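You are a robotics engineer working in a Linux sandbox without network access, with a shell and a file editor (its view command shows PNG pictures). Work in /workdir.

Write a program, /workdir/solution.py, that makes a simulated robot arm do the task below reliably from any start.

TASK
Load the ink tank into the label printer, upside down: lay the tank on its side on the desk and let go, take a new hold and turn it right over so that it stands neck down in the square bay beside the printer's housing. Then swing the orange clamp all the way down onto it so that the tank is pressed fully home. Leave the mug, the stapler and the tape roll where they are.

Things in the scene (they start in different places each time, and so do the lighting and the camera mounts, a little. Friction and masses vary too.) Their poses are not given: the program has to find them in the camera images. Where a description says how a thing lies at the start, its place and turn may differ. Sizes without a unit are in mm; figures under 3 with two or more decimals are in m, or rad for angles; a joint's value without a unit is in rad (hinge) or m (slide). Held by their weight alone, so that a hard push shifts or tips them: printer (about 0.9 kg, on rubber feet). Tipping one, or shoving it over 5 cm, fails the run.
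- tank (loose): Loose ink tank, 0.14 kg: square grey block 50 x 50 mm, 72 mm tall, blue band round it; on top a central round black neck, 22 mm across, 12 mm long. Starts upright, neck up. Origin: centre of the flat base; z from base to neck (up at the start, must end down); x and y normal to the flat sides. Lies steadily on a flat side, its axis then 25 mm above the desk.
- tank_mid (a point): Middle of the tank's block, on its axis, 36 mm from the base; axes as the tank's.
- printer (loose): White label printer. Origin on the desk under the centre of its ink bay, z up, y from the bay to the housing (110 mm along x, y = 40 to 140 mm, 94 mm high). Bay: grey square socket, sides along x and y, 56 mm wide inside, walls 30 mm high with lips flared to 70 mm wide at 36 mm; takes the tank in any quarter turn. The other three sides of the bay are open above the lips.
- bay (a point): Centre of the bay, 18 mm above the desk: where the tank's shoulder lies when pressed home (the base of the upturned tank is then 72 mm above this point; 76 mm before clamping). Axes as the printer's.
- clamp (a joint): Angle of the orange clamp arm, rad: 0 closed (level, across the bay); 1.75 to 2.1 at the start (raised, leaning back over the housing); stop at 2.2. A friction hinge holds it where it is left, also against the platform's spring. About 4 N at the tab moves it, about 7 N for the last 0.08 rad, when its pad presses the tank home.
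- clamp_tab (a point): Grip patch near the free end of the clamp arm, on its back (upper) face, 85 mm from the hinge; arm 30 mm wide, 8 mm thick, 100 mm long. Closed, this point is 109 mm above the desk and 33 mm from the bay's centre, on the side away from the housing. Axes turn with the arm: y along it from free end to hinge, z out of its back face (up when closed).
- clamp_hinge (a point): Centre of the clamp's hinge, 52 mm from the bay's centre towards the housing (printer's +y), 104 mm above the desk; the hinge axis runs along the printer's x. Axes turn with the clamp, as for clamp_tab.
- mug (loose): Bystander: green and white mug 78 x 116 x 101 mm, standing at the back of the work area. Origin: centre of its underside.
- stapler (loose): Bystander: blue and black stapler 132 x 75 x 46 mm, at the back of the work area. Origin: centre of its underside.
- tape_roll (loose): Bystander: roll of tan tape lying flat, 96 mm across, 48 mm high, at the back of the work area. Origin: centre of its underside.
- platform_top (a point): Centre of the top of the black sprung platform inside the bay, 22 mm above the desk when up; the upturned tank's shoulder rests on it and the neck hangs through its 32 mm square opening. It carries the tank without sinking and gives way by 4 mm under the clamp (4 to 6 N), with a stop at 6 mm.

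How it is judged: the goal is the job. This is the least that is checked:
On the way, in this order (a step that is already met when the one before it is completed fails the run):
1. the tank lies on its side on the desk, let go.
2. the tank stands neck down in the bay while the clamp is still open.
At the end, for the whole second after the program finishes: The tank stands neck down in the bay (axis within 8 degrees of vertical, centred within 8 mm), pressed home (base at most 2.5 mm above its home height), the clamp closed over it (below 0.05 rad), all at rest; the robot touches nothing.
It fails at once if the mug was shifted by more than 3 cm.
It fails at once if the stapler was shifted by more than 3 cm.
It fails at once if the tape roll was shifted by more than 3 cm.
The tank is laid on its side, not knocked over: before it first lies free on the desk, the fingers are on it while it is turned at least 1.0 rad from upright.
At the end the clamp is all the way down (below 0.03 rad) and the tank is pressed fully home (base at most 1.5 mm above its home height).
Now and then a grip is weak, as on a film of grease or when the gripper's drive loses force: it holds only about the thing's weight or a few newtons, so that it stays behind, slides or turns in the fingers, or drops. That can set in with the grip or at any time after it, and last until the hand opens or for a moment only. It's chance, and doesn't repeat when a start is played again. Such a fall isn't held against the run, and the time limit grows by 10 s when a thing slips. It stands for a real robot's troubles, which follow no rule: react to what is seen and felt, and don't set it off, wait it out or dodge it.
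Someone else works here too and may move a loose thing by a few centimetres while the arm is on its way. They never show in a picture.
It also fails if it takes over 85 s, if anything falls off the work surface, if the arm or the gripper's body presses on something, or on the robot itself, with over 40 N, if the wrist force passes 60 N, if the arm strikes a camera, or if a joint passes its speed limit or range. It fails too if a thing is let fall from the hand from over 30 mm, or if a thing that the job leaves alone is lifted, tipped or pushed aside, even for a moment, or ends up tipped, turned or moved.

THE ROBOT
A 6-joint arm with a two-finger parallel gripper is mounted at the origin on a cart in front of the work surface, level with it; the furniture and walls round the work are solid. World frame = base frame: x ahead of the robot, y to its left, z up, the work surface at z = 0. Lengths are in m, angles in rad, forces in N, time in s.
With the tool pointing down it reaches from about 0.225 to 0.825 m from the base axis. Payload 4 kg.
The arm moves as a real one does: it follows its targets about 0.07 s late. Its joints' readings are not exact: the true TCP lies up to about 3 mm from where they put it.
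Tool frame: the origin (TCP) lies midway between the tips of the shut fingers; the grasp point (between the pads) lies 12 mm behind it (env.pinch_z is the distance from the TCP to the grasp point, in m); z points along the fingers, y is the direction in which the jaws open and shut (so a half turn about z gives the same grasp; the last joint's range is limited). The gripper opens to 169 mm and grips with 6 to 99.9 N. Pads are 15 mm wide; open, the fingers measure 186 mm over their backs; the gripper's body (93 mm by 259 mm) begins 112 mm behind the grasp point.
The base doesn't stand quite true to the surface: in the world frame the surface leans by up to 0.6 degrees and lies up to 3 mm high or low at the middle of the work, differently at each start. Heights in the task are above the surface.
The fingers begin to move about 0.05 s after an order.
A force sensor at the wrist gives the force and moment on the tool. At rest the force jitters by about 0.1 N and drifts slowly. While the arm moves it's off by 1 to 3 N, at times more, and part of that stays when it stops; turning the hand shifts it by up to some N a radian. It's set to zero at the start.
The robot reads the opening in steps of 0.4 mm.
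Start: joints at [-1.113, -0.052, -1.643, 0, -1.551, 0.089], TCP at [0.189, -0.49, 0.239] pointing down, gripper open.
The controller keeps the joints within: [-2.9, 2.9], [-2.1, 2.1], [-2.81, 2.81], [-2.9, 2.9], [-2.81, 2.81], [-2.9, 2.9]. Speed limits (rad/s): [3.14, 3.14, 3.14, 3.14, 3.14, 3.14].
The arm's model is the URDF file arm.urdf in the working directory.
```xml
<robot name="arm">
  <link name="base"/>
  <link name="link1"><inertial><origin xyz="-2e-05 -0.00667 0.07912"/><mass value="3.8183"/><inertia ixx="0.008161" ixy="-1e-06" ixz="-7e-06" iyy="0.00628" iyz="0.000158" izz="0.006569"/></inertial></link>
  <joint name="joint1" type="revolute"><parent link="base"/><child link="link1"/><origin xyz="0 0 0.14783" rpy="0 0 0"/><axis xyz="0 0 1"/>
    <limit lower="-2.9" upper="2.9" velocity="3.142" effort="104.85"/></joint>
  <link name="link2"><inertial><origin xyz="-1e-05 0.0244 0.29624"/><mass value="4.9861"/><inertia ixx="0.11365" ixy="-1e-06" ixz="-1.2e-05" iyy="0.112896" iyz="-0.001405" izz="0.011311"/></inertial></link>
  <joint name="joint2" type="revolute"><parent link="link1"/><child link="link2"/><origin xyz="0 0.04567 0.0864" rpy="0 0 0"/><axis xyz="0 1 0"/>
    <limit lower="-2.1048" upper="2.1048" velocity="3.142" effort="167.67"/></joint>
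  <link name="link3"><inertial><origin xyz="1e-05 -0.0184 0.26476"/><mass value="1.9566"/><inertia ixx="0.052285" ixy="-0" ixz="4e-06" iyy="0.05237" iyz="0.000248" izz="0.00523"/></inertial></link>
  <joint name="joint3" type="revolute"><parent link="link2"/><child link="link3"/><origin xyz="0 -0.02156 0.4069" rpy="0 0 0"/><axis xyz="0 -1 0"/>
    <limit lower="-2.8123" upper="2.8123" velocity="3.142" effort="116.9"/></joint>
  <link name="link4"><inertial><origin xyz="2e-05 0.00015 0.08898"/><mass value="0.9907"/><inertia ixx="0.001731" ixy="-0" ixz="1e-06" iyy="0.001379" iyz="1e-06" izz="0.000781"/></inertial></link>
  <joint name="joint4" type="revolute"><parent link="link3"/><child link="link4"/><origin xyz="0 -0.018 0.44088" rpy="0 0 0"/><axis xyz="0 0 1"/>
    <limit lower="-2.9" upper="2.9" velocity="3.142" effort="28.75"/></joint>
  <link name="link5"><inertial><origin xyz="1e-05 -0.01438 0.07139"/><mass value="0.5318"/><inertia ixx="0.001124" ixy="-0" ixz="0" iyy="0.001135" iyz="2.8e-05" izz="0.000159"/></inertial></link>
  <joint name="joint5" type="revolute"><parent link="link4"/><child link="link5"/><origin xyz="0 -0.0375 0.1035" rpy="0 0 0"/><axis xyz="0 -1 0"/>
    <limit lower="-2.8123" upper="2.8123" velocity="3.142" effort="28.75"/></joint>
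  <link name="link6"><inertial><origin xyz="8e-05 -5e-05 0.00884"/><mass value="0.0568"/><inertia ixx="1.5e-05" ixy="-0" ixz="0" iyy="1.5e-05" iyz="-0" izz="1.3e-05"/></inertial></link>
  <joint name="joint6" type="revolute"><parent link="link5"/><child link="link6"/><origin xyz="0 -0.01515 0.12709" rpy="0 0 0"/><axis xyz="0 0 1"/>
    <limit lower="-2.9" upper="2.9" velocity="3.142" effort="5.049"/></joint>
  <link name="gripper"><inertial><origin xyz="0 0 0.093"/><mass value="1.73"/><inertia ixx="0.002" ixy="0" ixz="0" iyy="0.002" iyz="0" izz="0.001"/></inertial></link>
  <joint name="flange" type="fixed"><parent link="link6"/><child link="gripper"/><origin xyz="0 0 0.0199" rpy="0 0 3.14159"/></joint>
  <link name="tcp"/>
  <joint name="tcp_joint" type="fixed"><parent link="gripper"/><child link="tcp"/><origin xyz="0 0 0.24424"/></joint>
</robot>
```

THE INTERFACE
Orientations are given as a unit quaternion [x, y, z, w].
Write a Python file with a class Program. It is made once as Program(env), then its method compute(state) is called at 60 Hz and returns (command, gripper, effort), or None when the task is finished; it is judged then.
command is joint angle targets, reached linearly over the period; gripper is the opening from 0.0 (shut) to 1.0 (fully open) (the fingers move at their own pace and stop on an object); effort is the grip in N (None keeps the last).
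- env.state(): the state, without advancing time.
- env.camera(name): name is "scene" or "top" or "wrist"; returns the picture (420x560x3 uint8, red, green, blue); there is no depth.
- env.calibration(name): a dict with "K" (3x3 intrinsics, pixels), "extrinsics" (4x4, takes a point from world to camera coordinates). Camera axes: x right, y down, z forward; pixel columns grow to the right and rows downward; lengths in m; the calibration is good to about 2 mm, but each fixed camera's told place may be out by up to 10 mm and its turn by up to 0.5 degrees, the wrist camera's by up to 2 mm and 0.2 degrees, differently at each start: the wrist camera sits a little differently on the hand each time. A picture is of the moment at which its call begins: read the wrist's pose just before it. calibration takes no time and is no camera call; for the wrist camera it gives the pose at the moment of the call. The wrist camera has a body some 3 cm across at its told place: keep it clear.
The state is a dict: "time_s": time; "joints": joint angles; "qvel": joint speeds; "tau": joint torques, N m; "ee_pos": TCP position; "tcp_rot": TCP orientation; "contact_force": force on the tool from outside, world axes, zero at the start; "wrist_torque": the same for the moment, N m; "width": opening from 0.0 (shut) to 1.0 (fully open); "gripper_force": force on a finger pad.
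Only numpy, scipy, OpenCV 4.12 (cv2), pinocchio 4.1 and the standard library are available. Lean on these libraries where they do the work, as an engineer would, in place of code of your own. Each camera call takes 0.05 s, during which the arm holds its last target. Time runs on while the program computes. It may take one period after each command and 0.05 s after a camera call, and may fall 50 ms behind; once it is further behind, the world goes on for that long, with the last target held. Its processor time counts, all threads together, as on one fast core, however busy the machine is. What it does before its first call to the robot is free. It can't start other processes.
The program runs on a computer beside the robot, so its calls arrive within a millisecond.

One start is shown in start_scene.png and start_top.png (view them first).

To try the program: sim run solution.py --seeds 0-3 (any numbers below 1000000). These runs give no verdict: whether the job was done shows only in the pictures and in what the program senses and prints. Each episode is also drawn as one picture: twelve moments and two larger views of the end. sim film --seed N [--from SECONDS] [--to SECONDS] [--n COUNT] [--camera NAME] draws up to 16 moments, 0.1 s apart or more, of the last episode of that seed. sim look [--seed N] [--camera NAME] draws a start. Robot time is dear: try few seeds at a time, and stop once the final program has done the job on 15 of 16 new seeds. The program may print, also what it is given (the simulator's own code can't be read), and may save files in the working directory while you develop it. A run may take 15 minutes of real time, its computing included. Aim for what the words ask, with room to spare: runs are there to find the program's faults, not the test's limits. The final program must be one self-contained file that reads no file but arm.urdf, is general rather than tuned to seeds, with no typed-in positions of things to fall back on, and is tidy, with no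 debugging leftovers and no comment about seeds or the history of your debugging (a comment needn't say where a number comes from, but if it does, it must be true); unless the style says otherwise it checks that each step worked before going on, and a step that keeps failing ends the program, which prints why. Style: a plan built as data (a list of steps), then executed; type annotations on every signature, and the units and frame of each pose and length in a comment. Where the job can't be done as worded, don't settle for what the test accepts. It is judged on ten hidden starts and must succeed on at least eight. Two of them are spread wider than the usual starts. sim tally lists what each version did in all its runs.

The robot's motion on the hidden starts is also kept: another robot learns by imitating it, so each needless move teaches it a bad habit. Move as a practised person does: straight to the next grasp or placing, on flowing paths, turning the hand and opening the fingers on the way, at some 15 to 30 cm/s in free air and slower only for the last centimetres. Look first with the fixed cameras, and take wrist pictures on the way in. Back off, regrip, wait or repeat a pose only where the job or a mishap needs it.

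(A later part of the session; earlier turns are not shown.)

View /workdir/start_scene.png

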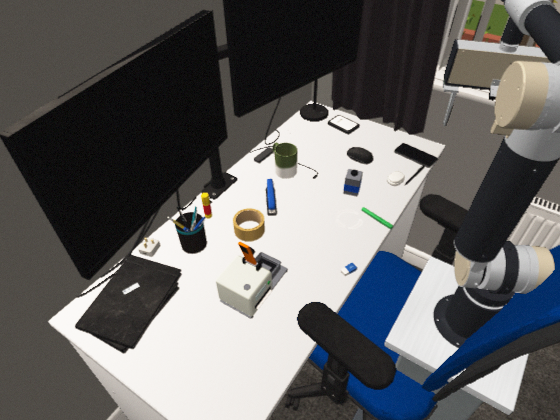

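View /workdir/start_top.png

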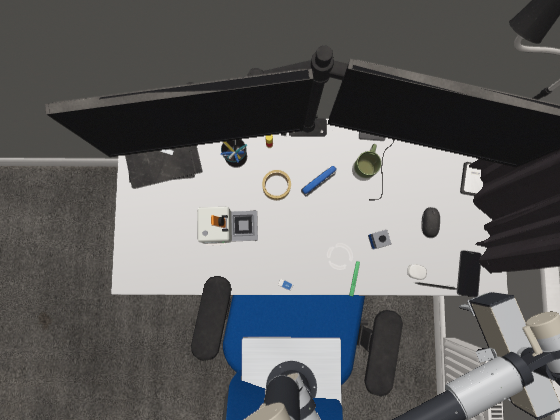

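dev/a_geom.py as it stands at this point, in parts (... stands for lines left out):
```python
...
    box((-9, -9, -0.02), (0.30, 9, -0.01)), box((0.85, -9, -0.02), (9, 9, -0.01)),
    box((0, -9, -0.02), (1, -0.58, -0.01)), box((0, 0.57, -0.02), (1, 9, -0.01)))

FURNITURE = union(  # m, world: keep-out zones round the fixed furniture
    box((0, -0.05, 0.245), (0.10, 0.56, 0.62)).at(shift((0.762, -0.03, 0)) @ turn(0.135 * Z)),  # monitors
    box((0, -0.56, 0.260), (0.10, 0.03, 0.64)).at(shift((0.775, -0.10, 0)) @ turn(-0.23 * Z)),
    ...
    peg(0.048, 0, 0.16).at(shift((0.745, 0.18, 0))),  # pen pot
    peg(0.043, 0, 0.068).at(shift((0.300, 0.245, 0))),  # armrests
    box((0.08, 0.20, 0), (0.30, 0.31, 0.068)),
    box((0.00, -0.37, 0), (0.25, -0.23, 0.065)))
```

```bash
cd /workdir/dev; mkdir -p bak; cp ?_*.py bak/; python - <<'E'
from ed import ed
ed('a_geom.py',(("FURNITURE = union(","    box((0.00, -0.37"),'''FURNITURE = union(  # m, world: keep-out zones round the monitors, the curtain and the pen pot
    box((0, -0.05, 0.245), (0.10, 0.56, 0.62)).at(shift((0.762, -0.03, 0)) @ turn(0.135 * Z)),
    box((0, -0.56, 0.260), (0.10, 0.03, 0.64)).at(shift((0.775, -0.10, 0)) @ turn(-0.23 * Z)),
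    box((0.35, -0.80, 0), (0.90, -0.57, 1.0)),
    peg(0.050, 0, 0.134).at(shift((0.745, 0.185, 0))))

ARMRESTS = union(  # m, world: of the chair; the left one overhangs the desk, and the bay may be next to it
    peg(0.041, 0.04, 0.068).at(shift((0.300, 0.245, 0))),
    box((0.08, 0.20, 0.04), (0.30, 0.31, 0.068)),
'''),("box((0.00, -0.37, 0), (0.25","box((0.00, -0.37, 0.04), (0.25"))
ed('b_vis.py',("union(hand, BEYOND_DESK)                          #","union(hand, BEYOND_DESK, ARMRESTS)                #"),
("SURE_MATCH = 0.84","FAIR_MATCH = 0.76  # agreement at which a shape near its last place is taken not to have moved\nSURE_MATCH = 0.84"),
("(GOOD_MATCH if distance(found[-1].pose, last)","(FAIR_MATCH if distance(found[-1].pose, last)"))
ed('c_motion.py',("if spare < 0.1 or bend < 0.2 or distance(self.forward(joints), pose) > 0.001:","flipped = abs(joints[3]) > 1.75\n            if spare < 0.1 or bend < 0.2 or flipped or distance(self.forward(joints), pose) > 0.001:"),
("0.014, 0.054, 0.105 ","0.014, 0.054, 0.110 "),
("ndimage.distance_transform_edt(~filled, self.CELL)","ndimage.distance_transform_edt(~filled, self.CELL * np.array([1, 1, 2]))"),
('from the clutter."""','from the clutter; height, being surer, counts double."""'),
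("STAND_OFF = ","OFF_CENTRE = 0.018           # m, of a grip along the tank where the hand has to stay high\nSTAND_OFF = "))
ed('d_job.py',("np.linalg.norm(self.hold[:3, 3]) > 0.025","np.linalg.norm(self.hold[:3, 3]) > 0.028"),
("[:150]","[:400]"),
("""            if cost < lowest:
                cost += self.arm.strain""","""            if cost < lowest:
                cost += min(crowding(ARMRESTS.gap(points).min()), 8)
            if cost < lowest:
                cost += self.arm.strain"""),
("        if distance(here, grasp) < 0.015 and here[:3, 1] @ grasp[:3, 1] > 0.98:","""        step = relative(here, grasp)
        if distance(here, grasp) < 0.045 and abs(step[1, 3]) < 0.012 and step[1, 1] > 0.98:"""),
("        if distance(self.arm.guide, grasp) < 0.2:  #","        cost += 1.5 * (distance(grasp, self.tank) > 0.01)\n        if distance(self.arm.guide, grasp) < 0.2:  #"),
("product(grasps(self.tank, 0), (QUARTER, -QUARTER))","product(grasps(self.tank, (0, OFF_CENTRE)), (QUARTER, -QUARTER))"),
("grasps(self.tank, -0.004)","grasps(self.tank, (-0.004, -OFF_CENTRE))"),
("        points = apply(hand_pose(apply(self.printer, SEAT), self.away(), tilt), hand_probes(RELEASE_OPENING))","        hand = hand_pose(apply(self.printer, SEAT + OFF_CENTRE * Z), self.away(), tilt)\n        points = apply(hand, hand_probes(RELEASE_OPENING))"),
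("(0.05, 0.085, 0.13)","(0.05, 0.085, 0.13, 0.2)"),
("FURNITURE, *self.solids()))","FURNITURE, ARMRESTS, *self.solids()))"))
ed('c_motion.py',(("def grasps(","def way_out"),'''def grasps(tank: Pose, alongs: Sequence[float]) -> list[tuple[Pose, float]]:
    """Hand poses (world), each with its tilt (rad), that grip a tank (world) at alongs (m, tank z)."""
    sides = [sign * tank[:3, k] for k in (0, 1) for sign in (1, -1) if abs(tank[2, k]) < 0.72]
    level = [(hand_pose(np.zeros(3), azimuth(side) + QUARTER, tilt), side, tilt)
             for side, tilt in product(sides, GRASP_TILTS)]
    return [(shift(apply(tank, along * Z)) @ turn(np.cross(hand[:3, 1], side)) @ hand, tilt)
            for (hand, side, tilt), along in product(level, alongs)]


'''))
E
sh build.sh; cd ..; cat > dev/sweep.sh <<'E'
cd /workdir; for i in 0 1 2 3; do OMP_NUM_THREADS=1 python dev/dry.py $(seq $((100+30*i)) $((129+30*i))) > data/sw$i.txt 2>&1 & done; wait; cat data/sw?.txt > data/sweep.txt
E
time sh dev/sweep.sh; cut -c1-290 data/sweep.txt
```

```text
100 P0.80 P0.82 0.95  0.95  0.94  0.95  2.12 | 599 -275 36.] h4 t38 l0 c 29 f 70 p 0.231 2.9s | 480 -140 33.] h-103 t-52 l0 c 29 f 62 p 0.189 3.0s | 481 -136 24.] h-103 t38 l0 c 56 f 0.135 p 91 1.9s | 528 107 98.] h-103 t-52 l0 c 56 f 0.122 p 23 2.0s | 557 233 169.] h-103 t0 l0 c 1.000 f 2
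101 P0.81 P0.78 0.95  0.95  0.95  0.95  1.83 | 543 -155 36.] h38 t45 l0 c 37 f 84 p 0.199 3.1s | 420 -110 33.] h-88 t-45 l0 c 37 f 0.120 p 0.178 3.5s | 420 -106 24.] h-88 t38 l0 c 58 f 0.195 p 95 1.8s | 585 129 98.] h-88 t-52 l0 c 58 f 37 p 23 2.1s | 578 237 188.] h-88 t0 l-10 c 1.000 f 35
102 P0.86 P0.81 0.97  0.97  0.97  0.98  1.97 | 411 -205 36.] h-152 t38 l0 c 35 f 35 p 0.109 2.9s | 420 -140 33.] h-96 t-52 l0 c 35 f 58 p 0.109 2.2s | 420 -136 24.] h-96 t38 l0 c 74 f 0.201 p 74 1.9s | 415 90 98.] h-96 t-52 l0 c 74 f 0.198 p 23 2.0s | 428 209 179.] h-96 t0 l0 c 1.000 f 0.1
103 P0.82 P0.78 0.96  0.96  0.96  0.96  2.03 | 422 -327 36.] h-84 t45 l-0 c 57 f 84 p 0.311 2.5s | 420 -110 33.] h-80 t-45 l0 c 37 f 0.120 p 0.268 1.9s | 419 -106 24.] h-80 t38 l0 c 58 f 0.204 p 0.156 1.8s | 432 227 98.] h-80 t-52 l-0 c 55 f 0.121 p 23 2.1s | 411 349 175.] h-80 t0 l0 c 1.0
104 P0.89 P0.79 0.95  0.97  0.96  0.97  1.86 | 527 -168 36.] h-69 t45 l0 c 65 f 86 p 55 3.1s | 510 -170 33.] h-102 t-45 l0 c 39 f 61 p 55 2.0s | 511 -166 24.] h-102 t38 l0 c 66 f 0.113 p 90 1.8s | 433 77 98.] h-102 t-52 l0 c 66 f 0.112 p 23 2.0s | 455 185 185.] h-102 t0 l0 c 1.000 f 0.137 
105 P0.77 P0.79 0.90  0.96  0.90  0.96  1.86 | 527 -126 36.] h-86 t45 l0 c 61 f 88 p 72 3.3s | 450 -80 33.] h-90 t-45 l0 c 32 f 0.113 p 72 1.9s | 450 -76 24.] h-90 t38 l0 c 63 f 0.151 p 77 1.8s | 547 144 98.] h-90 t-52 l-0 c 63 f 74 p 23 2.0s | 547 254 185.] h-90 t0 l0 c 1.000 f 40 p 25 1.
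106 P0.88 P0.81 0.96  0.97  0.96  0.97  2.08 | 582 -142 36.] h-97 t30 l0 c 64 f 30 p 0.185 3.4s | 480 -80 33.] h-92 t-60 l0 c 48 f 46 p 0.185 1.9s | 480 -76 24.] h-92 t38 l0 c 54 f 0.129 p 0.111 2.0s | 582 188 98.] h-92 t-52 l0 c 54 f 40 p 23 2.1s | 583 315 174.] h-92 t0 l-21 c 0.128 f 42 
107 P0.87 P0.73 0.94  0.95  0.45  0.54  1.90 | 601 -238 36.] h-28 t30 l0 c 38 f 69 p 0.278 3.0s | 450 -80 33.] h-84 t-60 l0 c 38 f 80 p 0.224 2.2s | 450 -76 24.] h-84 t38 l0 c 65 f 0.157 p 0.119 2.0s | 423 205 98.] h-84 t-52 l0 c 65 f 0.143 p 23 2.1s | 412 318 183.] h-84 t0 l0 c 1.000 f 0.
108 P0.80 P0.82 0.98  0.96  0.98  0.96  1.82 | 417 -247 36.] h-86 t45 l0 c 97 f 89 p 0.210 2.7s | 480 -80 33.] h-95 t-45 l0 c 42 f 0.148 p 0.210 1.9s | 480 -76 24.] h-95 t38 l0 c 64 f 0.129 p 0.115 1.8s | 470 208 98.] h-95 t-52 l0 c 64 f 0.122 p 23 2.1s | 478 315 187.] h-95 t0 l0 c 1.000 f
109 P0.78 P0.81 0.91  0.96  0.91  0.96  1.94 | 435 -257 36.] h-107 t45 l0 c 29 f 85 p 0.178 2.8s | 420 -50 33.] h-95 t-45 l0 c 29 f 0.166 p 0.143 1.9s | 420 -46 24.] h-95 t38 l0 c 64 f 0.155 p 65 1.8s | 577 130 98.] h-95 t-52 l0 c 64 f 58 p 23 2.0s | 583 246 183.] h-95 t0 l-21 c 1.000 f 52
110 P0.87 P0.81 0.97  0.95  0.97  0.95  1.83 | 504 -289 36.] h-33 t30 l-0 c 70 f 73 p 0.354 2.6s | 450 -50 33.] h-91 t-60 l0 c 30 f 0.120 p 0.249 2.2s | 450 -46 24.] h-91 t38 l0 c 53 f 0.133 p 0.138 2.0s | 546 259 98.] h-91 t-52 l0 c 53 f 29 p 23 2.1s | 546 366 188.] h-91 t0 l-10 c 1.000 f
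111 P0.91 P0.76 0.96  0.94  0.96  0.94  2.00 | 407 -259 36.] h-122 t45 l0 c 54 f 87 p 0.252 2.7s | 510 -110 33.] h-106 t-45 l0 c 41 f 0.126 p 0.246 2.0s | 511 -106 24.] h-106 t38 l0 c 54 f 0.100 p 0.136 1.8s | 467 207 98.] h-86 t-52 l0 c 54 f 97 p 23 2.1s | 459 328 177.] h-86 t0 l0 c 1.000
112 P0.86 P0.81 0.95  0.96  0.95  0.96  1.78 | 419 -94 36.] h-107 t45 l0 c 77 f 97 p 81 3.2s | 480 -50 33.] h-104 t-45 l0 c 42 f 0.167 p 81 1.9s | 481 -46 24.] h-104 t38 l0 c 76 f 0.111 p 65 1.8s | 559 164 98.] h-104 t-52 l0 c 76 f 86 p 23 2.0s | 581 265 191.] h-104 t0 l-21 c 1.000 f 51 p 
113 P0.78 P0.77 0.92  0.96  0.92  0.96  1.91 | 674 -97 36.] h-21 t30 l-0 c 37 f 77 p 0.198 3.5s | 480 -20 33.] h-107 t-60 l0 c 37 f 26 p 0.157 2.5s | 481 -16 24.] h-107 t38 l0 c 72 f 92 p 68 2.0s | 442 208 98.] h-87 t-52 l0 c 72 f 92 p 23 2.1s | 436 322 183.] h-87 t0 l0 c 1.000 f 0.143 p 2
114 P0.81 P0.73 0.91  0.97  0.91  0.97  1.95 | 415 -152 36.] h-141 t30 l0 c 33 f 88 p 0.145 3.0s | 390 -50 33.] h-84 t-60 l0 c 33 f 0.120 p 0.145 2.2s | 390 -46 24.] h-84 t38 l0 c 45 f 0.200 p 66 2.0s | 407 171 98.] h-84 t-52 l0 c 45 f 0.170 p 23 2.0s | 395 289 180.] h-84 t0 l0 c 1.000 f 0
115 P0.80 P0.76 0.97  0.96  0.97  0.96  1.81 | 376 -246 36.] h-123 t45 l0 c 49 f 90 p 0.248 2.7s | 420 -80 33.] h-81 t-45 l0 c 49 f 0.150 p 0.227 2.1s | 419 -76 24.] h-81 t38 l0 c 63 f 0.188 p 0.127 1.8s | 490 221 98.] h-81 t-52 l0 c 63 f 69 p 23 2.1s | 474 326 188.] h-81 t0 l0 c 1.000 f 0
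116 P0.83 P0.76 0.95  0.92  0.94  0.92  1.91 | 625 -180 36.] h-88 t30 l0 c 46 f 17 p 0.207 3.4s | 420 -80 33.] h-77 t-60 l0 c 46 f 23 p 0.151 1.9s | 419 -76 24.] h-77 t38 l0 c 59 f 0.197 p 68 2.0s | 463 147 98.] h-77 t-52 l0 c 59 f 0.119 p 23 2.0s | 437 259 182.] h-77 t0 l0 c 1.000 f 0.128
117 P0.91 P0.80 0.96  0.95  0.96  0.95  1.90 | 616 -105 36.] h-83 t45 l-0 c 44 f 27 p 0.109 3.6s | 480 -20 33.] h-94 t-45 l0 c 44 f 31 p 0.109 1.9s | 480 -16 24.] h-94 t38 l0 c 65 f 90 p 63 1.8s | 480 195 98.] h-94 t-52 l0 c 65 f 90 p 23 2.0s | 489 309 183.] h-94 t0 l0 c 1.000 f 88 p 24 1.
118 P0.89 P0.83 0.96  0.96  0.96  0.96  1.92 | 563 -193 36.] h-78 t45 l0 c 61 f 81 p 0.224 3.2s | 480 -50 33.] h-99 t-45 l0 c 61 f 99 p 0.224 2.0s | 481 -46 24.] h-99 t38 l0 c 61 f 0.109 p 0.143 1.8s | 467 271 98.] h-99 t-52 l0 c 61 f 0.109 p 23 2.1s | 485 385 182.] h-99 t0 l0 c 1.000 f 81
119 P0.76 P0.85 0.92  0.97  0.92  0.97  2.01 | 574 -95 36.] h18 t45 l0 c 42 f 88 p 0.200 3.2s | 480 -20 33.] h-83 t-45 l0 c 42 f 97 p 0.169 3.1s | 480 -16 24.] h-83 t38 l0 c 75 f 0.110 p 76 1.8s | 560 209 98.] h-103 t-52 l0 c 71 f 77 p 23 2.1s | 584 329 178.] h-103 t-0 l-21 c 0.133 f 39 p 
120 P0.77 P0.70 0.89  0.95  0.89  0.95  1.94 | 407 -290 36.] h-80 t45 l0 c 34 f 87 p 0.155 2.5s | 510 -200 33.] h-86 t-45 l0 c 34 f 29 p 0.155 2.0s | 510 -196 24.] h-86 t38 l0 c 43 f 0.140 p 0.114 1.8s | 467 77 98.] h-86 t-52 l0 c 43 f 0.132 p 23 2.1s | 460 194 181.] h-86 t0 l0 c 1.000 f 0
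121 P0.86 P0.75 0.97  0.96  0.97  0.96  1.93 | 468 -114 36.] h-104 t45 l0 c 60 f 92 p 83 3.2s | 450 -80 33.] h-88 t-45 l0 c 37 f 0.134 p 83 2.0s | 450 -76 24.] h-88 t38 l0 c 67 f 0.153 p 80 1.8s | 454 157 98.] h-88 t-52 l0 c 67 f 0.144 p 23 2.0s | 450 273 181.] h-88 t0 l0 c 1.000 f 0.134 p
122 P0.86 P0.79 0.97  0.98  0.97  0.98  2.02 | 476 -212 36.] h-69 t45 l0 c 39 f 87 p 68 2.9s | 480 -200 33.] h-99 t-45 l0 c 39 f 30 p 68 2.0s | 481 -196 24.] h-99 t38 l0 c 51 f 0.148 p 71 1.8s | 494 26 98.] h-99 t-52 l0 c 51 f 0.142 p 23 2.0s | 513 147 176.] h-99 t0 l0 c 1.000 f 85 p 23 1.
123 P0.87 P0.82 0.97  0.96  0.97  0.96  1.82 | 502 -183 36.] h-69 t38 l0 c 38 f 84 p 99 3.0s | 390 -110 33.] h-80 t-52 l0 c 38 f 90 p 99 1.9s | 389 -106 24.] h-80 t38 l-0 c 54 f 0.230 p 68 1.9s | 569 84 98.] h-100 t-52 l0 c 54 f 80 p 23 2.1s | 586 189 189.] h-100 t0 l-10 c 1.000 f 30 p 24 
124 P0.83 P0.78 0.95  0.88  0.95  0.88  1.98 | 635 -169 36.] h-68 t45 l0 c 35 f 54 p 0.214 3.4s | 510 10 33.] h-83 t-45 l0 c 35 f 47 p 0.177 2.0s | 510 14 24.] h-83 t38 l-0 c 70 f 73 p 81 1.8s | 443 242 98.] h-83 t-52 l0 c 70 f 73 p 23 2.0s | 429 361 179.] h-83 t0 l0 c 1.000 f 0.146 p 23 1
125 P0.86 P0.84 0.95  0.96  0.95  0.96  1.78 | 611 -172 36.] h-91 t30 l-0 c 59 f 22 p 0.302 3.3s | 480 40 33.] h-99 t-60 l0 c 42 f 30 p 0.176 1.9s | 481 44 24.] h-99 t38 l0 c 58 f 68 p 74 2.0s | 471 282 98.] h-99 t-52 l0 c 58 f 68 p 23 2.0s | 488 384 189.] h-99 t0 l0 c 1.000 f 78 p 26 1.6s
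126 P0.82 P0.69 0.96  0.93  0.97  0.93  1.79 | 603 -93 36.] h17 t52 l0 c 47 f 89 p 0.203 3.4s | 510 10 33.] h-56 t-38 l0 c 41 f 40 p 0.169 3.0s | 508 13 24.] h-56 t45 l0 c 37 f 0.119 p 36 1.8s | 404 231 98.] h-77 t-45 l0 c 37 f 0.116 p 23 2.1s | 380 332 189.] h-77 t0 l0 c 1.000 f 0.175 p 2
127 P0.87 P0.76 0.95  0.97  0.95  0.97  1.85 | 601 -212 54.] h-12 t30 l0 c 56 f 71 p 0.304 3.0s | 507 -68 33.] h-98 t-60 l0 c 35 f 57 p 0.253 2.5s | 511 -46 24.] h-98 t38 l0 c 60 f 88 p 0.135 2.0s | 456 254 98.] h-78 t-52 l0 c 60 f 88 p 23 2.1s | 434 362 186.] h-78 t0 l0 c 1.000 f 0.122 p 
128 P0.85 P0.79 0.95  0.95  0.95  0.95  1.77 | 617 -225 36.] h-6 t30 l0 c 30 f 69 p 0.160 3.0s | 420 -110 33.] h-73 t-60 l0 c 30 f 52 p 0.136 2.3s | 419 -106 24.] h-73 t38 l-0 c 66 f 0.219 p 54 2.0s | 523 92 98.] h-93 t-52 l0 c 66 f 0.110 p 23 2.1s | 528 195 190.] h-93 t0 l0 c 1.000 f 66 p
129 P0.87 P0.70 0.95  0.95  0.95  0.96  1.98 | 632 -236 36.] h26 t38 l0 c 43 f 70 p 0.164 3.0s | 480 -200 33.] h101 t-52 l0 c 24 f 38 p 08 2.4s | 481 -204 24.] h101 t45 l0 c 44 f 27 p 0.167 2.0s | 478 29 98.] h-79 t-45 l0 c 44 f 27 p 23 3.8s | 455 147 178.] h-79 t0 l0 c 1.000 f 0.134 p 23 
130 P0.82 P0.78 0.88  0.95  0.88  0.95  1.99 | 505 -235 36.] h-64 t45 l0 c 59 f 83 p 0.155 2.9s | 510 -170 33.] h-93 t-45 l0 c 37 f 59 p 0.155 2.0s | 510 -166 24.] h-93 t38 l0 c 39 f 0.125 p 0.125 1.8s | 508 124 98.] h-93 t-52 l0 c 39 f 0.117 p 23 2.1s | 514 245 178.] h-93 t0 l0 c 1.000 f 
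131 P0.80 P0.82 0.89  0.96  0.89  0.96  1.77 | 439 -63 36.] h-90 t45 l0 c 65 f 99 p 58 3.3s | 480 -80 33.] h-101 t-45 l0 c 47 f 0.144 p 58 1.9s | 481 -76 24.] h-101 t38 l0 c 61 f 0.130 p 70 1.8s | 541 146 98.] h-101 t-52 l0 c 61 f 0.100 p 23 2.0s | 558 246 191.] h-101 t0 l-10 c 1.000 f 50 
132 P0.90 P0.76 0.98  0.98  0.98  0.98  2.01 | 428 -221 36.] h16 t45 l0 c 34 f 88 p 0.354 2.8s | 450 -50 33.] h-80 t-45 l0 c 34 f 0.137 p 0.231 3.1s | 449 -46 24.] h-80 t38 l0 c 63 f 0.153 p 0.126 1.8s | 484 254 98.] h-80 t-52 l0 c 63 f 65 p 23 2.1s | 462 375 176.] h-80 t0 l0 c 1.000 f 0.1
133 P0.87 P0.82 0.96  0.92  0.96  0.92  1.93 | 535 -192 36.] h-95 t45 l0 c 49 f 77 p 0.112 3.1s | 480 -80 33.] h-88 t-45 l0 c 39 f 97 p 0.112 1.9s | 480 -76 24.] h-88 t30 l0 c 42 f 0.148 p 83 1.6s | 597 118 98.] h-88 t-60 l0 c 42 f 36 p 24 2.1s | 590 234 183.] h-88 t0 l-21 c 1.000 f 32 p 2
134 P0.88 P0.79 0.96  0.96  0.45  0.53  1.85 | 609 -249 36.] h-22 t30 l0 c 28 f 68 p 0.329 3.0s | 450 -80 33.] h-82 t-60 l0 c 17 f 68 p 0.283 2.2s | 448 -62 24.] h-82 t52 l0 c 25 f 0.148 p 0.118 2.2s | 572 272 112.] h-82 t-38 l0 c 25 f 18 p 27 2.1s | 553 380 188.] h-82 t0 l-21 c 1.000 f 27
135 P0.88 P0.76 0.96  0.95  0.96  0.95  1.81 | 505 -255 36.] h-79 t45 l0 c 59 f 81 p 0.190 2.9s | 480 -80 33.] h-77 t-45 l0 c 34 f 0.104 p 0.190 1.9s | 479 -76 24.] h-77 t38 l0 c 64 f 0.144 p 95 1.8s | 432 175 98.] h-77 t-52 l0 c 64 f 0.129 p 23 2.0s | 407 279 188.] h-77 t0 l0 c 1.000 f 0.
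136 P0.84 P0.80 0.91  0.96  0.91  0.96  2.06 | 482 -126 36.] h-96 t38 l0 c 45 f 88 p 52 3.2s | 480 -170 33.] h-113 t-52 l0 c 45 f 48 p 52 2.0s | 482 -166 24.] h-113 t38 l0 c 32 f 0.107 p 58 1.9s | 552 32 98.] h-93 t-52 l0 c 32 f 90 p 23 2.1s | 560 158 173.] h-93 t0 l0 c 1.000 f 39 p 22 1.7
137 P0.75 P0.81 0.96  0.95  0.96  0.95  1.91 | 413 -254 36.] h-136 t38 l-0 c 48 f 80 p 0.286 2.7s | 480 -20 33.] h-108 t-52 l0 c 48 f 0.114 p 0.181 2.1s | 481 -16 24.] h-108 t38 l0 c 63 f 93 p 88 1.9s | 535 230 98.] h-88 t-52 l0 c 63 f 45 p 23 2.1s | 532 345 183.] h-88 t0 l0 c 1.000 f 44 p
138 P0.88 P0.76 0.97  0.96  0.97  0.96  2.02 | 463 -218 36.] h-28 t30 l0 c 69 f 81 p 0.227 2.7s | 420 -80 33.] h-78 t-60 l0 c 40 f 94 p 0.196 2.1s | 419 -76 24.] h-78 t30 l0 c 67 f 0.201 p 0.107 1.9s | 579 173 98.] h-78 t-60 l0 c 67 f 24 p 24 2.0s | 547 292 178.] h-78 t0 l-31 c 0.161 f 29 
139 P0.89 P0.79 0.94  0.95  0.43  0.52  2.06 | 579 -284 36.] h-59 t52 l0 c 17 f 77 p 0.164 2.9s | 510 -230 33.] h-82 t-38 l0 c 17 f 35 p 0.164 2.2s | 509 -226 24.] h-82 t45 l0 c 24 f 0.157 p 0.136 1.8s | 408 119 98.] h-102 t-45 l0 c 24 f 0.147 p 23 2.1s | 435 243 173.] h-102 t0 l0 c 1.000 
140 P0.89 P0.83 0.97  0.94  0.97  0.94  1.94 | 564 -182 36.] h-14 t30 l0 c 61 f 76 p 0.175 3.0s | 450 -80 33.] h-98 t-60 l0 c 42 f 91 p 0.169 2.5s | 451 -76 24.] h-98 t38 l0 c 74 f 0.150 p 76 2.0s | 414 158 98.] h-98 t-52 l0 c 74 f 0.150 p 23 2.0s | 431 274 181.] h-98 t0 l0 c 1.000 f 0.150
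141 P0.89 P0.78 0.96  0.94  0.45  0.57  1.92 | 590 -304 54.] h-15 t30 l0 c 55 f 65 p 0.243 2.8s | 423 -128 33.] h-80 t-60 l0 c 40 f 44 p 0.181 2.3s | 419 -106 24.] h-80 t38 l0 c 60 f 0.204 p 71 2.0s | 540 109 98.] h-100 t-52 l0 c 58 f 0.104 p 23 2.1s | 559 223 182.] h-100 t0 l0 c 1.000 f 2
142 P0.85 P0.71 0.91  0.97  0.48  0.58  2.00 | 471 -131 36.] h-104 t45 l0 c 46 f 91 p 0.105 3.2s | 480 -110 33.] h-98 t-45 l0 c 46 f 0.120 p 0.105 1.9s | 481 -106 24.] h-98 t30 l0 c 56 f 0.138 p 0.129 1.6s | 564 165 98.] h-78 t-60 l0 c 56 f 34 p 24 2.1s | 537 283 178.] h-78 t0 l-10 c 1.000
143 P0.88 P0.80 0.96  0.96  0.47  0.58  1.98 | 623 -283 36.] h-3 t30 l0 c 41 f 64 p 0.410 2.9s | 450 -110 33.] h-85 t-60 l0 c 19 f 47 p 0.336 2.5s | 450 -106 24.] h-85 t38 l0 c 56 f 0.174 p 0.215 2.0s | 463 290 98.] h-85 t-52 l0 c 56 f 95 p 23 2.1s | 453 410 178.] h-85 t0 l0 c 1.000 f 0.11
144 P0.85 P0.81 0.96  0.97  0.96  0.96  1.85 | 496 -248 36.] h-17 t30 l0 c 81 f 76 p 0.113 2.6s | 420 -320 33.] h58 t-60 l0 c 09 f 71 p 71 2.4s | 418 -323 24.] h58 t30 l0 c 59 f 29 p 0.273 1.9s | 485 16 98.] h-102 t-60 l0 c 59 f 29 p 24 3.5s | 508 123 186.] h-102 t0 l0 c 1.000 f 93 p 25 1.
145 P0.84 P0.78 0.95  0.81  0.95  0.81  2.11 | 476 -341 36.] h-118 t45 l0 c 43 f 58 p 0.289 2.7s | 510 -170 33.] h-99 t-45 l0 c 36 f 60 p 0.270 2.0s | 511 -166 24.] h-99 t38 l0 c 55 f 0.116 p 0.168 1.8s | 415 173 98.] h-99 t-52 l0 c 55 f 0.115 p 23 2.1s | 435 302 169.] h-99 t0 l0 c 1.000 f
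146 P0.89 P0.80 0.96  0.92  0.96  0.92  2.10 | 431 -337 36.] h-130 t45 l0 c 62 f 60 p 0.236 2.6s | 450 -140 33.] h-95 t-45 l0 c 62 f 89 p 0.193 2.0s | 450 -136 24.] h-95 t38 l0 c 65 f 0.174 p 95 1.8s | 488 112 98.] h-95 t-52 l0 c 65 f 0.146 p 23 2.0s | 500 241 170.] h-95 t0 l0 c 1.000 f 86
147 P0.86 P0.80 0.93  0.95  0.45  0.57  1.99 | 582 -321 36.] h-22 t30 l0 c 27 f 65 p 0.268 2.8s | 420 -110 33.] h-90 t-60 l0 c 27 f 61 p 0.200 2.3s | 420 -106 24.] h-90 t30 l0 c 38 f 0.209 p 0.119 1.9s | 592 132 98.] h-90 t-60 l0 c 38 f 42 p 24 2.1s | 587 253 179.] h-90 t0 l-21 c 0.148 f 3
148 P0.85 P0.72 0.93  0.93  0.93  0.93  1.86 | 661 -152 36.] h-6 t30 l0 c 19 f 73 p 0.216 3.3s | 420 -50 33.] h-87 t-60 l0 c 19 f 75 p 0.159 2.4s | 420 -46 24.] h-87 t38 l0 c 67 f 0.167 p 67 2.0s | 393 169 98.] h-87 t-52 l0 c 67 f 0.167 p 23 2.0s | 387 279 185.] h-87 t0 l0 c 1.000 f 0.197 
149 P0.83 P0.72 0.95  0.97  0.95  0.97  1.89 | 420 -149 36.] h-81 t45 l-0 c 54 f 95 p 46 3.0s | 450 -170 33.] h-84 t-45 l0 c 45 f 59 p 52 1.9s | 450 -166 24.] h-84 t45 l0 c 57 f 0.203 p 48 1.9s | 530 46 98.] h-84 t-45 l0 c 57 f 92 p 23 2.0s | 517 159 183.] h-84 t0 l0 c 1.000 f 86 p 24 1.6s
150 P0.82 P0.80 0.95  0.97  0.95  0.97  1.97 | 637 -188 36.] h-1 t30 l-0 c 20 f 71 p 0.177 3.2s | 480 -80 33.] h-114 t-60 l0 c 20 f 53 p 0.149 2.9s | 482 -76 24.] h-114 t38 l0 c 63 f 90 p 68 2.0s | 495 141 98.] h-94 t-52 l0 c 63 f 90 p 23 2.1s | 504 260 179.] h-94 t0 l0 c 1.000 f 80 p 23 1
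151 P0.87 P0.80 0.94  0.88  0.94  0.88  1.91 | 620 -269 36.] h-9 t30 l-0 c 23 f 66 p 0.358 3.0s | 450 -110 33.] h-106 t-60 l0 c 23 f 63 p 0.312 2.8s | 451 -106 24.] h-106 t60 l0 c 25 f 0.113 p 46 2.3s | 546 266 98.] h-86 t-30 l0 c 25 f 47 p 24 2.1s | 538 380 183.] h-86 t0 l0 c 1.000 f 34 p
< truncated lines 53-69 >
...000 f 28 p 23
169 P0.78 P0.77 0.94  0.90  0.94  0.90  1.82 | 606 -186 36.] h-85 t45 l0 c 47 f 39 p 0.240 3.3s | 480 -50 33.] h-85 t-45 l0 c 35 f 48 p 0.240 1.9s | 480 -46 24.] h-85 t38 l0 c 72 f 0.115 p 0.142 1.8s | 418 267 98.] h-85 t-52 l-0 c 72 f 0.115 p 23 2.1s | 409 374 187.] h-85 t0 l0 c 1.000 f 0
170 P0.82 P0.76 0.95  0.94  0.95  0.94  1.79 | 639 -288 36.] h23 t38 l0 c 29 f 62 p 0.398 3.0s | 510 -110 33.] h-97 t-52 l0 c 29 f 34 p 0.271 3.3s | 511 -106 24.] h-97 t38 l0 c 55 f 0.111 p 0.160 1.9s | 434 226 98.] h-77 t-52 l0 c 55 f 0.110 p 23 2.1s | 412 328 189.] h-77 t0 l0 c 1.000 f 0
171 P0.88 P0.81 0.97  0.97  0.97  0.97  2.02 | 461 -162 36.] h-58 t45 l0 c 71 f 92 p 96 3.0s | 480 -80 33.] h-99 t-45 l0 c 39 f 0.142 p 96 2.1s | 481 -76 24.] h-99 t38 l0 c 66 f 0.130 p 60 1.8s | 517 128 98.] h-99 t-52 l0 c 66 f 0.121 p 23 2.0s | 536 249 176.] h-99 t0 l0 c 1.000 f 48 p 23 
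172 P0.85 P0.82 0.91  0.97  0.90  0.97  1.90 | 556 -108 36.] h-93 t38 l0 c 46 f 54 p 0.151 3.4s | 450 -50 33.] h-97 t-52 l0 c 46 f 70 p 0.151 1.9s | 451 -46 24.] h-97 t38 l0 c 53 f 0.130 p 80 1.9s | 425 192 98.] h-97 t-52 l0 c 53 f 0.130 p 23 2.0s | 439 305 183.] h-97 t0 l0 c 1.000 f 0.137
173 P0.84 P0.79 0.94  0.97  0.94  0.97  1.86 | 469 -110 36.] h-66 t45 l0 c 95 f 95 p 95 3.1s | 450 -50 33.] h-91 t-45 l0 c 75 f 0.166 p 95 2.0s | 450 -46 24.] h-91 t38 l0 c 88 f 0.134 p 72 1.8s | 432 177 98.] h-91 t-52 l0 c 88 f 0.134 p 23 2.0s | 433 287 185.] h-91 t0 l0 c 1.000 f 0.148 p 
174 P0.86 P0.82 0.96  0.88  0.96  0.88  1.78 | 623 -86 36.] h-69 t38 l0 c 36 f 48 p 0.110 3.6s | 510 -170 33.] h-113 t-52 l0 c 34 f 38 p 0.110 2.1s | 512 -166 24.] h-113 t38 l0 c 54 f 80 p 0.169 1.9s | 584 185 98.] h-93 t-52 l0 c 54 f 40 p 23 2.2s | 584 289 191.] h-93 t0 l-21 c 1.000 f 41 
175 P0.85 P0.78 0.94  0.95  0.94  0.95  1.78 | 567 -194 36.] h-16 t30 l0 c 52 f 75 p 0.100 3.0s | 420 -140 33.] h-83 t-60 l0 c 30 f 30 p 0.100 2.3s | 420 -136 24.] h-83 t38 l0 c 62 f 0.217 p 57 2.0s | 481 59 98.] h-103 t-52 l0 c 62 f 0.173 p 23 2.1s | 504 159 189.] h-103 t0 l0 c 1.000 f 92
176 P0.82 P0.77 0.91  0.97  0.91  0.97  2.02 | 393 -224 36.] h-115 t45 l0 c 60 f 90 p 0.193 2.8s | 540 -140 33.] h-99 t-45 l0 c 40 f 90 p 0.193 2.0s | 541 -136 24.] h-99 t30 l0 c 60 f 86 p 0.155 1.6s | 585 170 98.] h-79 t-60 l0 c 60 f 18 p 24 2.1s | 556 290 178.] h-79 t-0 l-31 c 0.157 f 25
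177 P0.86 P0.74 0.97  0.95  0.97  0.95  2.00 | 518 -265 36.] h-19 t30 l0 c 69 f 74 p 0.278 2.7s | 420 -110 33.] h-89 t-60 l0 c 43 f 60 p 0.240 2.3s | 420 -106 24.] h-89 t38 l0 c 68 f 0.194 p 0.131 2.0s | 381 191 98.] h-89 t-52 l0 c 68 f 0.194 p 23 2.1s | 379 313 177.] h-89 t0 l0 c 1.000 f 
178 P0.81 P0.79 0.96  0.92  0.96  0.92  1.83 | 590 -173 36.] h-11 t30 l0 c 39 f 75 p 0.236 3.1s | 450 -50 33.] h-85 t-60 l0 c 28 f 78 p 0.222 2.4s | 450 -46 24.] h-85 t60 l0 c 39 f 0.136 p 70 2.3s | 573 236 98.] h-85 t-30 l0 c 39 f 22 p 24 2.1s | 559 344 189.] h-85 t0 l-21 c 1.000 f 31 p 2
179 P0.90 P0.85 0.97  0.96  0.97  0.95  1.99 | 584 -331 54.] h-26 t30 l0 c 56 f 64 p 0.282 2.8s | 410 -65 33.] h-122 t-60 l0 c 41 f 89 p 0.193 2.7s | 422 -47 24.] h-122 t38 l0 c 44 f 0.118 p 84 2.0s | 610 126 98.] h-102 t-52 l0 c 42 f 41 p 23 2.1s | 630 245 180.] h-102 t0 l-31 c 0.118 f 32
180 P0.85 P0.81 0.96  0.96  0.96  0.96  1.80 | 514 -307 36.] h-3 t45 l0 c 61 f 77 p 0.350 2.7s | 510 -200 33.] h-79 t-45 l0 c 39 f 31 p 0.323 2.8s | 509 -196 24.] h-79 t38 l0 c 40 f 0.156 p 0.207 1.8s | 476 212 98.] h-99 t-52 l0 c 40 f 0.125 p 23 2.2s | 492 315 189.] h-99 t0 l0 c 1.000 f 8
181 P0.88 P0.77 0.97  0.95  0.97  0.95  2.10 | 612 -218 54.] h67 t30 l-0 c 21 f 20 p 0.355 3.5s | 475 -37 33.] h-107 t-60 l0 c 14 f 22 p 0.162 3.6s | 481 -16 24.] h-107 t38 l0 c 65 f 92 p 61 2.0s | 452 196 98.] h-87 t-52 l0 c 65 f 92 p 23 2.1s | 445 325 170.] h-87 t0 l0 c 1.000 f 0.133 p 2
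182 P0.75 P0.73 0.97  0.98  0.97  0.98  2.01 | 400 -251 36.] h-75 t45 l0 c 38 f 90 p 0.272 2.6s | 480 -170 33.] h-97 t-45 l0 c 38 f 59 p 0.272 2.0s | 482 -152 24.] h-97 t38 l0 c 64 f 0.144 p 0.229 1.8s | 358 254 112.] h-97 t-52 l0 c 64 f 0.144 p 29 2.2s | 373 376 176.] h-97 t0 l0 c 1.000 f
183 P0.90 P0.73 0.97  0.94  0.97  0.94  2.00 | 582 -161 36.] h-10 t30 l0 c 53 f 77 p 0.129 3.1s | 480 -80 33.] h-123 t-60 l0 c 43 f 79 p 0.129 2.8s | 482 -77 24.] h-123 t38 l0 c 63 f 60 p 61 2.0s | 544 120 98.] h-103 t-52 l0 c 63 f 60 p 23 2.1s | 569 239 179.] h-103 t0 l-10 c 1.000 f 40 p 
184 P0.81 P0.72 0.96  0.97  0.96  0.97  2.02 | 510 -112 36.] h-82 t45 l0 c 71 f 91 p 0.144 3.3s | 480 10 33.] h-85 t-45 l0 c 37 f 0.127 p 0.144 1.9s | 478 28 24.] h-85 t45 l0 c 72 f 0.100 p 38 1.9s | 389 226 112.] h-85 t-45 l0 c 72 f 0.100 p 28 2.0s | 378 348 176.] h-85 t0 l0 c 1.000 f 0.1
185 P0.83 P0.77 0.94  0.87  0.93  0.87  1.85 | 574 -174 36.] h-52 t45 l0 c 36 f 83 p 0.183 3.1s | 450 -20 33.] h-73 t-45 l0 c 36 f 0.123 p 0.150 2.0s | 449 -16 24.] h-73 t38 l0 c 54 f 0.159 p 64 1.8s | 420 203 98.] h-93 t-52 l0 c 54 f 0.155 p 23 2.1s | 426 312 186.] h-93 t0 l0 c 1.000 f 0.
186 P0.85 P0.80 0.95  0.97  0.95  0.97  1.97 | 522 -143 36.] h-90 t45 l-0 c 60 f 87 p 0.144 3.2s | 480 -20 33.] h-84 t-45 l0 c 48 f 0.111 p 0.144 1.9s | 480 -16 24.] h-84 t52 l0 c 49 f 0.105 p 55 2.0s | 590 217 98.] h-84 t-38 l0 c 49 f 09 p 23 2.0s | 572 335 181.] h-84 t0 l-31 c 0.137 f 22
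187 P0.90 P0.81 0.97  0.96  0.97  0.96  2.03 | 546 -230 36.] h-16 t30 l-0 c 47 f 74 p 0.113 2.8s | 510 -170 33.] h-116 t-60 l0 c 33 f 29 p 0.113 2.7s | 512 -166 24.] h-116 t45 l0 c 23 f 44 p 37 2.1s | 447 40 98.] h-96 t-45 l0 c 23 f 44 p 23 2.1s | 461 164 175.] h-96 t0 l0 c 1.000 f 0.135 p
188 P0.79 P0.73 0.87  0.90  0.87  0.90  1.99 | 575 -162 36.] h-5 t30 l0 c 30 f 77 p 0.195 3.1s | 420 -50 33.] h-88 t-60 l0 c 30 f 0.105 p 0.176 2.5s | 420 -46 24.] h-88 t38 l0 c 57 f 0.165 p 81 2.0s | 418 188 98.] h-88 t-52 l0 c 57 f 0.161 p 23 2.0s | 413 308 178.] h-88 t0 l0 c 1.000 f 0.1
189 P0.83 P0.78 0.93  0.96  0.93  0.96  1.79 | 562 -138 36.] h-80 t45 l0 c 46 f 85 p 0.139 3.3s | 480 10 33.] h-81 t-45 l0 c 38 f 91 p 0.139 1.9s | 479 14 24.] h-81 t52 l0 c 55 f 0.107 p 48 2.0s | 587 239 98.] h-81 t-38 l0 c 55 f 05 p 23 2.0s | 565 341 191.] h-81 t0 l-31 c 1.000 f 20 p 19 
190 P0.78 P0.70 0.89  0.96  0.49  0.53  1.93 | 528 -179 36.] h-62 t45 l0 c 69 f 86 p 0.102 3.1s | 510 -170 33.] h-86 t-45 l0 c 33 f 59 p 0.102 2.0s | 510 -166 24.] h-86 t38 l0 c 64 f 0.137 p 0.111 1.8s | 508 106 98.] h-86 t-52 l0 c 64 f 0.111 p 23 2.1s | 500 222 181.] h-86 t0 l0 c 1.000 f 
191 P0.87 P0.85 0.97  0.96  0.97  0.96  1.95 | 586 -351 36.] h-26 t30 l0 c 29 f 63 p 0.459 2.8s | 480 -140 33.] h-94 t-60 l0 c 26 f 30 p 0.387 2.3s | 480 -136 24.] h-94 t38 l0 c 73 f 0.147 p 0.255 2.0s | 533 306 98.] h-94 t-52 l0 c 73 f 44 p 23 2.3s | 540 424 182.] h-94 t0 l-10 c 1.000 f 4
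192 P0.91 P0.83 0.97  0.97  0.97  0.97  2.07 | 522 -157 36.] h-111 t45 l0 c 28 f 35 p 0.200 3.2s | 480 -20 33.] h-103 t-45 l0 c 28 f 58 p 0.200 1.9s | 481 -16 24.] h-103 t38 l0 c 63 f 90 p 0.110 1.8s | 520 252 98.] h-103 t-52 l0 c 63 f 82 p 23 2.1s | 546 376 174.] h-103 t0 l-10 c 0.155 f 4
193 P0.89 P0.85 0.95  0.93  0.95  0.93  1.77 | 543 -275 36.] h-3 t52 l0 c 55 f 80 p 0.356 3.0s | 480 -140 33.] h-81 t-38 l0 c 38 f 0.102 p 0.313 3.0s | 479 -136 24.] h-81 t38 l0 c 76 f 0.173 p 0.195 1.6s | 527 248 98.] h-101 t-52 l0 c 76 f 73 p 23 2.1s | 544 349 191.] h-101 t0 l-10 c 1.000
194 P0.83 P0.75 0.97  0.96  0.97  0.96  1.90 | 642 -234 36.] h-49 t52 l0 c 30 f 77 p 0.120 3.2s | 540 -110 33.] h-90 t-38 l0 c 30 f 46 p 0.120 2.3s | 540 -106 24.] h-90 t38 l0 c 62 f 94 p 78 1.6s | 419 102 98.] h-90 t-52 l0 c 62 f 93 p 23 2.0s | 420 216 183.] h-90 t0 l0 c 1.000 f 0.171 p 2
195 P0.83 P0.82 0.94  0.96  0.94  0.96  1.94 | 380 -314 36.] h-101 t45 l-0 c 53 f 87 p 0.190 2.5s | 510 -170 33.] h-96 t-45 l0 c 35 f 59 p 0.190 1.9s | 510 -166 24.] h-96 t38 l0 c 45 f 0.121 p 94 1.8s | 542 82 98.] h-96 t-52 l0 c 45 f 98 p 23 2.0s | 554 199 181.] h-96 t0 l0 c 1.000 f 38 p 
196 P0.82 P0.77 0.93  0.95  0.93  0.95  1.79 | 438 -268 36.] h-111 t30 l-0 c 41 f 80 p 0.358 2.6s | 480 -110 33.] h-98 t-60 l0 c 32 f 60 p 0.291 1.9s FAILED no safe way was found [598.8 242.7  -0. ] rpy[ 0.  -0.  12.3][ 480. -110.   24.] rpy[ 89.8 -90.   -7.5]
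197 P0.86 P0.81 0.94  0.95  0.94  0.95  1.86 | 646 -49 36.] h-32 t38 l0 c 44 f 71 p 80 3.6s | 390 -110 33.] h-69 t-52 l0 c 40 f 71 p 80 2.2s | 389 -106 24.] h-69 t38 l0 c 48 f 0.255 p 0.131 1.9s | 558 192 98.] h-89 t-52 l0 c 46 f 57 p 23 2.2s | 554 302 187.] h-89 t0 l-10 c 1.000 f 51 p 24 
198 P0.87 P0.78 0.96  0.95  0.52  0.52  2.01 | 588 -323 54.] h-12 t30 l-0 c 46 f 64 p 0.357 2.8s | 474 -127 33.] h-108 t-60 l0 c 38 f 55 p 0.260 2.7s | 481 -106 24.] h-108 t38 l0 c 64 f 0.120 p 0.132 2.0s | 445 205 98.] h-88 t-52 l0 c 64 f 0.120 p 23 2.1s | 441 327 176.] h-88 t0 l0 c 1.000
199 P0.89 P0.79 0.97  0.91  0.97  0.91  1.94 | 514 -130 36.] h-90 t45 l0 c 67 f 89 p 38 3.3s | 450 -140 33.] h-101 t-45 l0 c 67 f 91 p 38 1.9s | 451 -136 24.] h-101 t38 l0 c 50 f 0.165 p 59 1.8s | 499 64 98.] h-101 t-52 l0 c 50 f 0.151 p 23 2.0s | 522 178 181.] h-101 t0 l0 c 1.000 f 72 p 2
200 P0.89 P0.82 0.92  0.96  0.92  0.96  1.94 | 579 -151 36.] h-20 t30 l0 c 79 f 78 p 0.234 3.1s | 510 10 33.] h-100 t-60 l0 c 36 f 69 p 0.183 2.4s | 511 14 24.] h-100 t38 l0 c 64 f 49 p 90 2.0s | 460 266 98.] h-100 t-52 l0 c 64 f 49 p 23 2.0s | 479 382 181.] h-100 t0 l0 c 1.000 f 86 p 23 1
201 P0.82 P0.77 0.92  0.96  0.92  0.95  1.98 | 485 -199 36.] h-72 t45 l0 c 40 f 87 p 0.109 2.9s | 480 -140 33.] h-88 t-45 l0 c 40 f 90 p 0.109 2.0s | 480 -136 24.] h-88 t38 l0 c 67 f 0.157 p 76 1.8s | 547 93 98.] h-88 t-52 l0 c 67 f 78 p 23 2.0s | 544 213 179.] h-88 t0 l0 c 1.000 f 49 p 23
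202 P0.89 P0.72 0.95  0.96  0.95  0.96  1.83 | 525 -157 36.] h-101 t45 l0 c 41 f 61 p 0.152 3.2s | 480 -50 33.] h-85 t-45 l0 c 34 f 91 p 0.152 2.0s | 480 -46 24.] h-85 t38 l0 c 63 f 0.116 p 75 1.8s | 395 176 98.] h-85 t-52 l0 c 63 f 0.116 p 23 2.0s | 385 283 187.] h-85 t0 l0 c 1.000 f 0.19
203 P0.91 P0.81 0.97  0.97  0.97  0.97  1.85 | 519 -260 36.] h-75 t52 l0 c 28 f 83 p 0.225 2.9s | 510 -50 33.] h-79 t-38 l0 c 28 f 0.100 p 0.234 1.9s | 509 -46 24.] h-79 t38 l0 c 67 f 99 p 0.135 1.6s | 470 265 98.] h-99 t-52 l0 c 67 f 99 p 23 2.1s | 487 373 186.] h-99 t0 l0 c 1.000 f 80 p 
204 P0.84 P0.79 0.95  0.97  0.95  0.97  1.75 | 589 -212 36.] h-64 t45 l0 c 40 f 79 p 0.287 3.1s | 450 -20 33.] h-79 t-45 l0 c 39 f 0.105 p 0.265 2.0s | 449 -16 24.] h-79 t52 l0 c 50 f 0.148 p 49 2.0s | 388 316 98.] h-99 t-38 l0 c 50 f 0.144 p 23 2.1s | 404 416 191.] h-99 t0 l0 c 1.000 f 0.
205 P0.90 P0.81 0.96  0.93  0.96  0.93  1.90 | 434 -203 36.] h-108 t45 l0 c 33 f 88 p 91 2.9s | 450 -140 33.] h-100 t-45 l0 c 33 f 91 p 91 1.9s | 451 -136 24.] h-100 t38 l0 c 78 f 0.166 p 74 1.8s | 489 85 98.] h-100 t-52 l0 c 78 f 0.156 p 23 2.0s | 509 197 183.] h-100 t0 l0 c 1.000 f 82 p 
206 P0.89 P0.82 0.96  0.97  0.96  0.96  2.02 | 434 -236 36.] h-97 t45 l0 c 31 f 87 p 0.183 2.8s | 540 -170 33.] h-96 t-45 l0 c 31 f 59 p 0.183 2.0s | 540 -166 24.] h-96 t38 l0 c 45 f 93 p 0.152 1.8s | 507 161 98.] h-96 t-52 l0 c 45 f 85 p 23 2.1s | 520 284 175.] h-96 t0 l0 c 1.000 f 61 p 2
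207 P0.86 P0.72 0.94  0.94  0.94  0.94  2.01 | 558 -205 36.] h-85 t45 l0 c 46 f 80 p 93 3.1s | 480 -170 33.] h-90 t-45 l0 c 41 f 60 p 93 1.9s | 480 -166 24.] h-90 t38 l0 c 57 f 0.159 p 80 1.8s | 519 67 98.] h-90 t-52 l0 c 57 f 0.112 p 23 2.0s | 519 190 176.] h-90 t0 l0 c 1.000 f 77 p 23 1.
208 P0.78 P0.75 0.96  0.96  0.43  0.56  2.05 | 574 -245 36.] h-16 t30 l0 c 37 f 71 p 0.194 2.9s | 450 -110 33.] h-109 t-60 l0 c 37 f 72 p 0.157 2.6s | 451 -106 24.] h-109 t38 l0 c 64 f 0.148 p 73 2.0s | 461 120 98.] h-89 t-52 l0 c 64 f 0.148 p 23 2.1s | 457 245 174.] h-89 t0 l0 c 1.000 f 0
209 P0.86 P0.82 0.96  0.96  0.96  0.96  1.78 | 585 -134 36.] h-20 t30 l0 c 51 f 79 p 71 3.2s | 480 -140 33.] h-104 t-60 l0 c 43 f 36 p 71 2.5s | 481 -136 24.] h-104 t45 l-0 c 30 f 0.127 p 29 2.1s | 528 60 98.] h-104 t-45 l0 c 30 f 0.119 p 23 2.0s | 554 160 189.] h-104 t0 l0 c 1.000 f 42 p 
210 P0.80 P0.78 0.93  0.97  0.93  0.97  1.75 | 519 -150 36.] h-56 t45 l0 c 73 f 89 p 0.229 3.1s | 480 10 33.] h-88 t-45 l0 c 35 f 0.132 p 0.229 2.0s | 480 14 24.] h-88 t38 l0 c 52 f 92 p 0.112 1.8s | 430 299 98.] h-88 t-52 l0 c 52 f 92 p 23 2.1s | 427 400 191.] h-88 t0 l0 c 1.000 f 0.140 p
211 P0.89 P0.83 0.98  0.97  0.98  0.97  1.84 | 624 -36 36.] h-14 t30 l0 c 74 f 85 p 0.147 3.5s | 480 10 33.] h-107 t-60 l0 c 39 f 54 p 0.147 2.6s | 481 14 24.] h-107 t38 l0 c 70 f 72 p 95 2.0s | 527 272 98.] h-87 t-52 l0 c 70 f 37 p 23 2.1s | 522 381 187.] h-87 t0 l0 c 1.000 f 49 p 25 1.6s
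212 P0.86 P0.78 0.94  0.95  0.94  0.95  1.79 | 460 -166 36.] h-35 t30 l0 c 58 f 85 p 0.186 2.9s | 420 -110 33.] h-83 t-60 l0 c 35 f 60 p 0.186 2.1s | 420 -106 24.] h-83 t38 l0 c 65 f 0.199 p 0.135 2.0s | 477 208 98.] h-83 t-52 l0 c 65 f 91 p 23 2.1s | 465 312 189.] h-83 t0 l0 c 1.000 f 0.1
213 P0.86 P0.83 0.94  0.93  0.94  0.93  1.87 | 559 -96 36.] h-102 t30 l0 c 49 f 37 p 0.211 3.4s | 450 40 33.] h-74 t-60 l0 c 24 f 56 p 0.161 2.0s | 449 44 24.] h-74 t60 l0 c 72 f 0.146 p 23 2.3s | 556 266 98.] h-94 t-30 l0 c 72 f 44 p 24 2.1s | 562 377 186.] h-94 t0 l-10 c 1.000 f 31 p 24 
214 P0.76 P0.71 0.90  0.81  0.90  0.81  1.90 | 648 -255 54.] h-7 t30 l0 c 39 f 65 p 0.253 3.0s | 393 -128 33.] h-79 t-60 l0 c 27 f 45 p 0.191 2.6s | 389 -106 24.] h-79 t45 l0 c 44 f 0.227 p 58 2.1s | 448 138 98.] h-79 t-45 l0 c 44 f 0.139 p 23 2.0s | 427 250 183.] h-79 t0 l0 c 1.000 f 0.15
215 P0.84 P0.75 0.93  0.97  0.93  0.97  1.93 | 488 -197 36.] h-56 t45 l0 c 74 f 87 p 0.147 2.9s | 450 -80 33.] h-61 t-45 l0 c 43 f 65 p 0.147 1.9s | 448 -77 24.] h-61 t38 l0 c 75 f 0.205 p 67 1.8s | 546 163 98.] h-81 t-52 l0 c 75 f 54 p 23 2.1s | 527 278 182.] h-81 t0 l0 c 1.000 f 53 p 24 
216 P0.83 P0.74 0.91  0.96  0.91  0.96  1.97 | 524 -117 36.] h-27 t30 l0 c 84 f 84 p 79 3.1s | 420 -140 33.] h-88 t-60 l0 c 43 f 30 p 79 2.2s | 420 -136 24.] h-88 t38 l0 c 64 f 0.214 p 76 2.0s | 477 93 98.] h-88 t-52 l0 c 64 f 0.146 p 23 2.0s | 472 212 179.] h-88 t0 l0 c 1.000 f 0.120 p 23
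217 P0.83 P0.82 0.97  0.97  0.97  0.97  1.85 | 482 -113 36.] h-58 t45 l0 c 90 f 94 p 0.154 3.1s | 480 10 33.] h-86 t-45 l0 c 47 f 0.141 p 0.154 2.0s | 480 14 24.] h-86 t60 l-0 c 54 f 97 p 31 2.1s | 577 249 98.] h-86 t-30 l0 c 54 f 18 p 24 2.0s | 563 358 188.] h-86 t0 l-31 c 1.000 f 31 p 18
218 P0.86 P0.80 0.95  0.96  0.95  0.96  1.80 | 455 -306 36.] h-89 t45 l0 c 45 f 82 p 0.211 2.6s | 480 -140 33.] h-87 t-45 l0 c 37 f 89 p 0.211 1.9s | 480 -136 24.] h-87 t38 l0 c 81 f 0.160 p 0.118 1.8s | 531 156 98.] h-87 t-52 l0 c 81 f 83 p 23 2.1s | 526 260 189.] h-87 t0 l0 c 1.000 f 62 
219 P0.82 P0.70 0.92  0.94  0.45  0.58  1.81 | 608 -298 54.] h18 t30 l0 c 41 f 62 p 0.287 2.9s | 478 -128 33.] h-96 t-60 l0 c 26 f 32 p 0.164 2.9s | 480 -106 24.] h-96 t38 l0 c 63 f 0.140 p 59 2.0s | 462 110 98.] h-76 t-52 l0 c 63 f 0.132 p 23 2.1s | 437 214 188.] h-76 t0 l0 c 1.000 f 0.13

real	0m34.498s
user	2m8.710s
sys	0m5.513s
```

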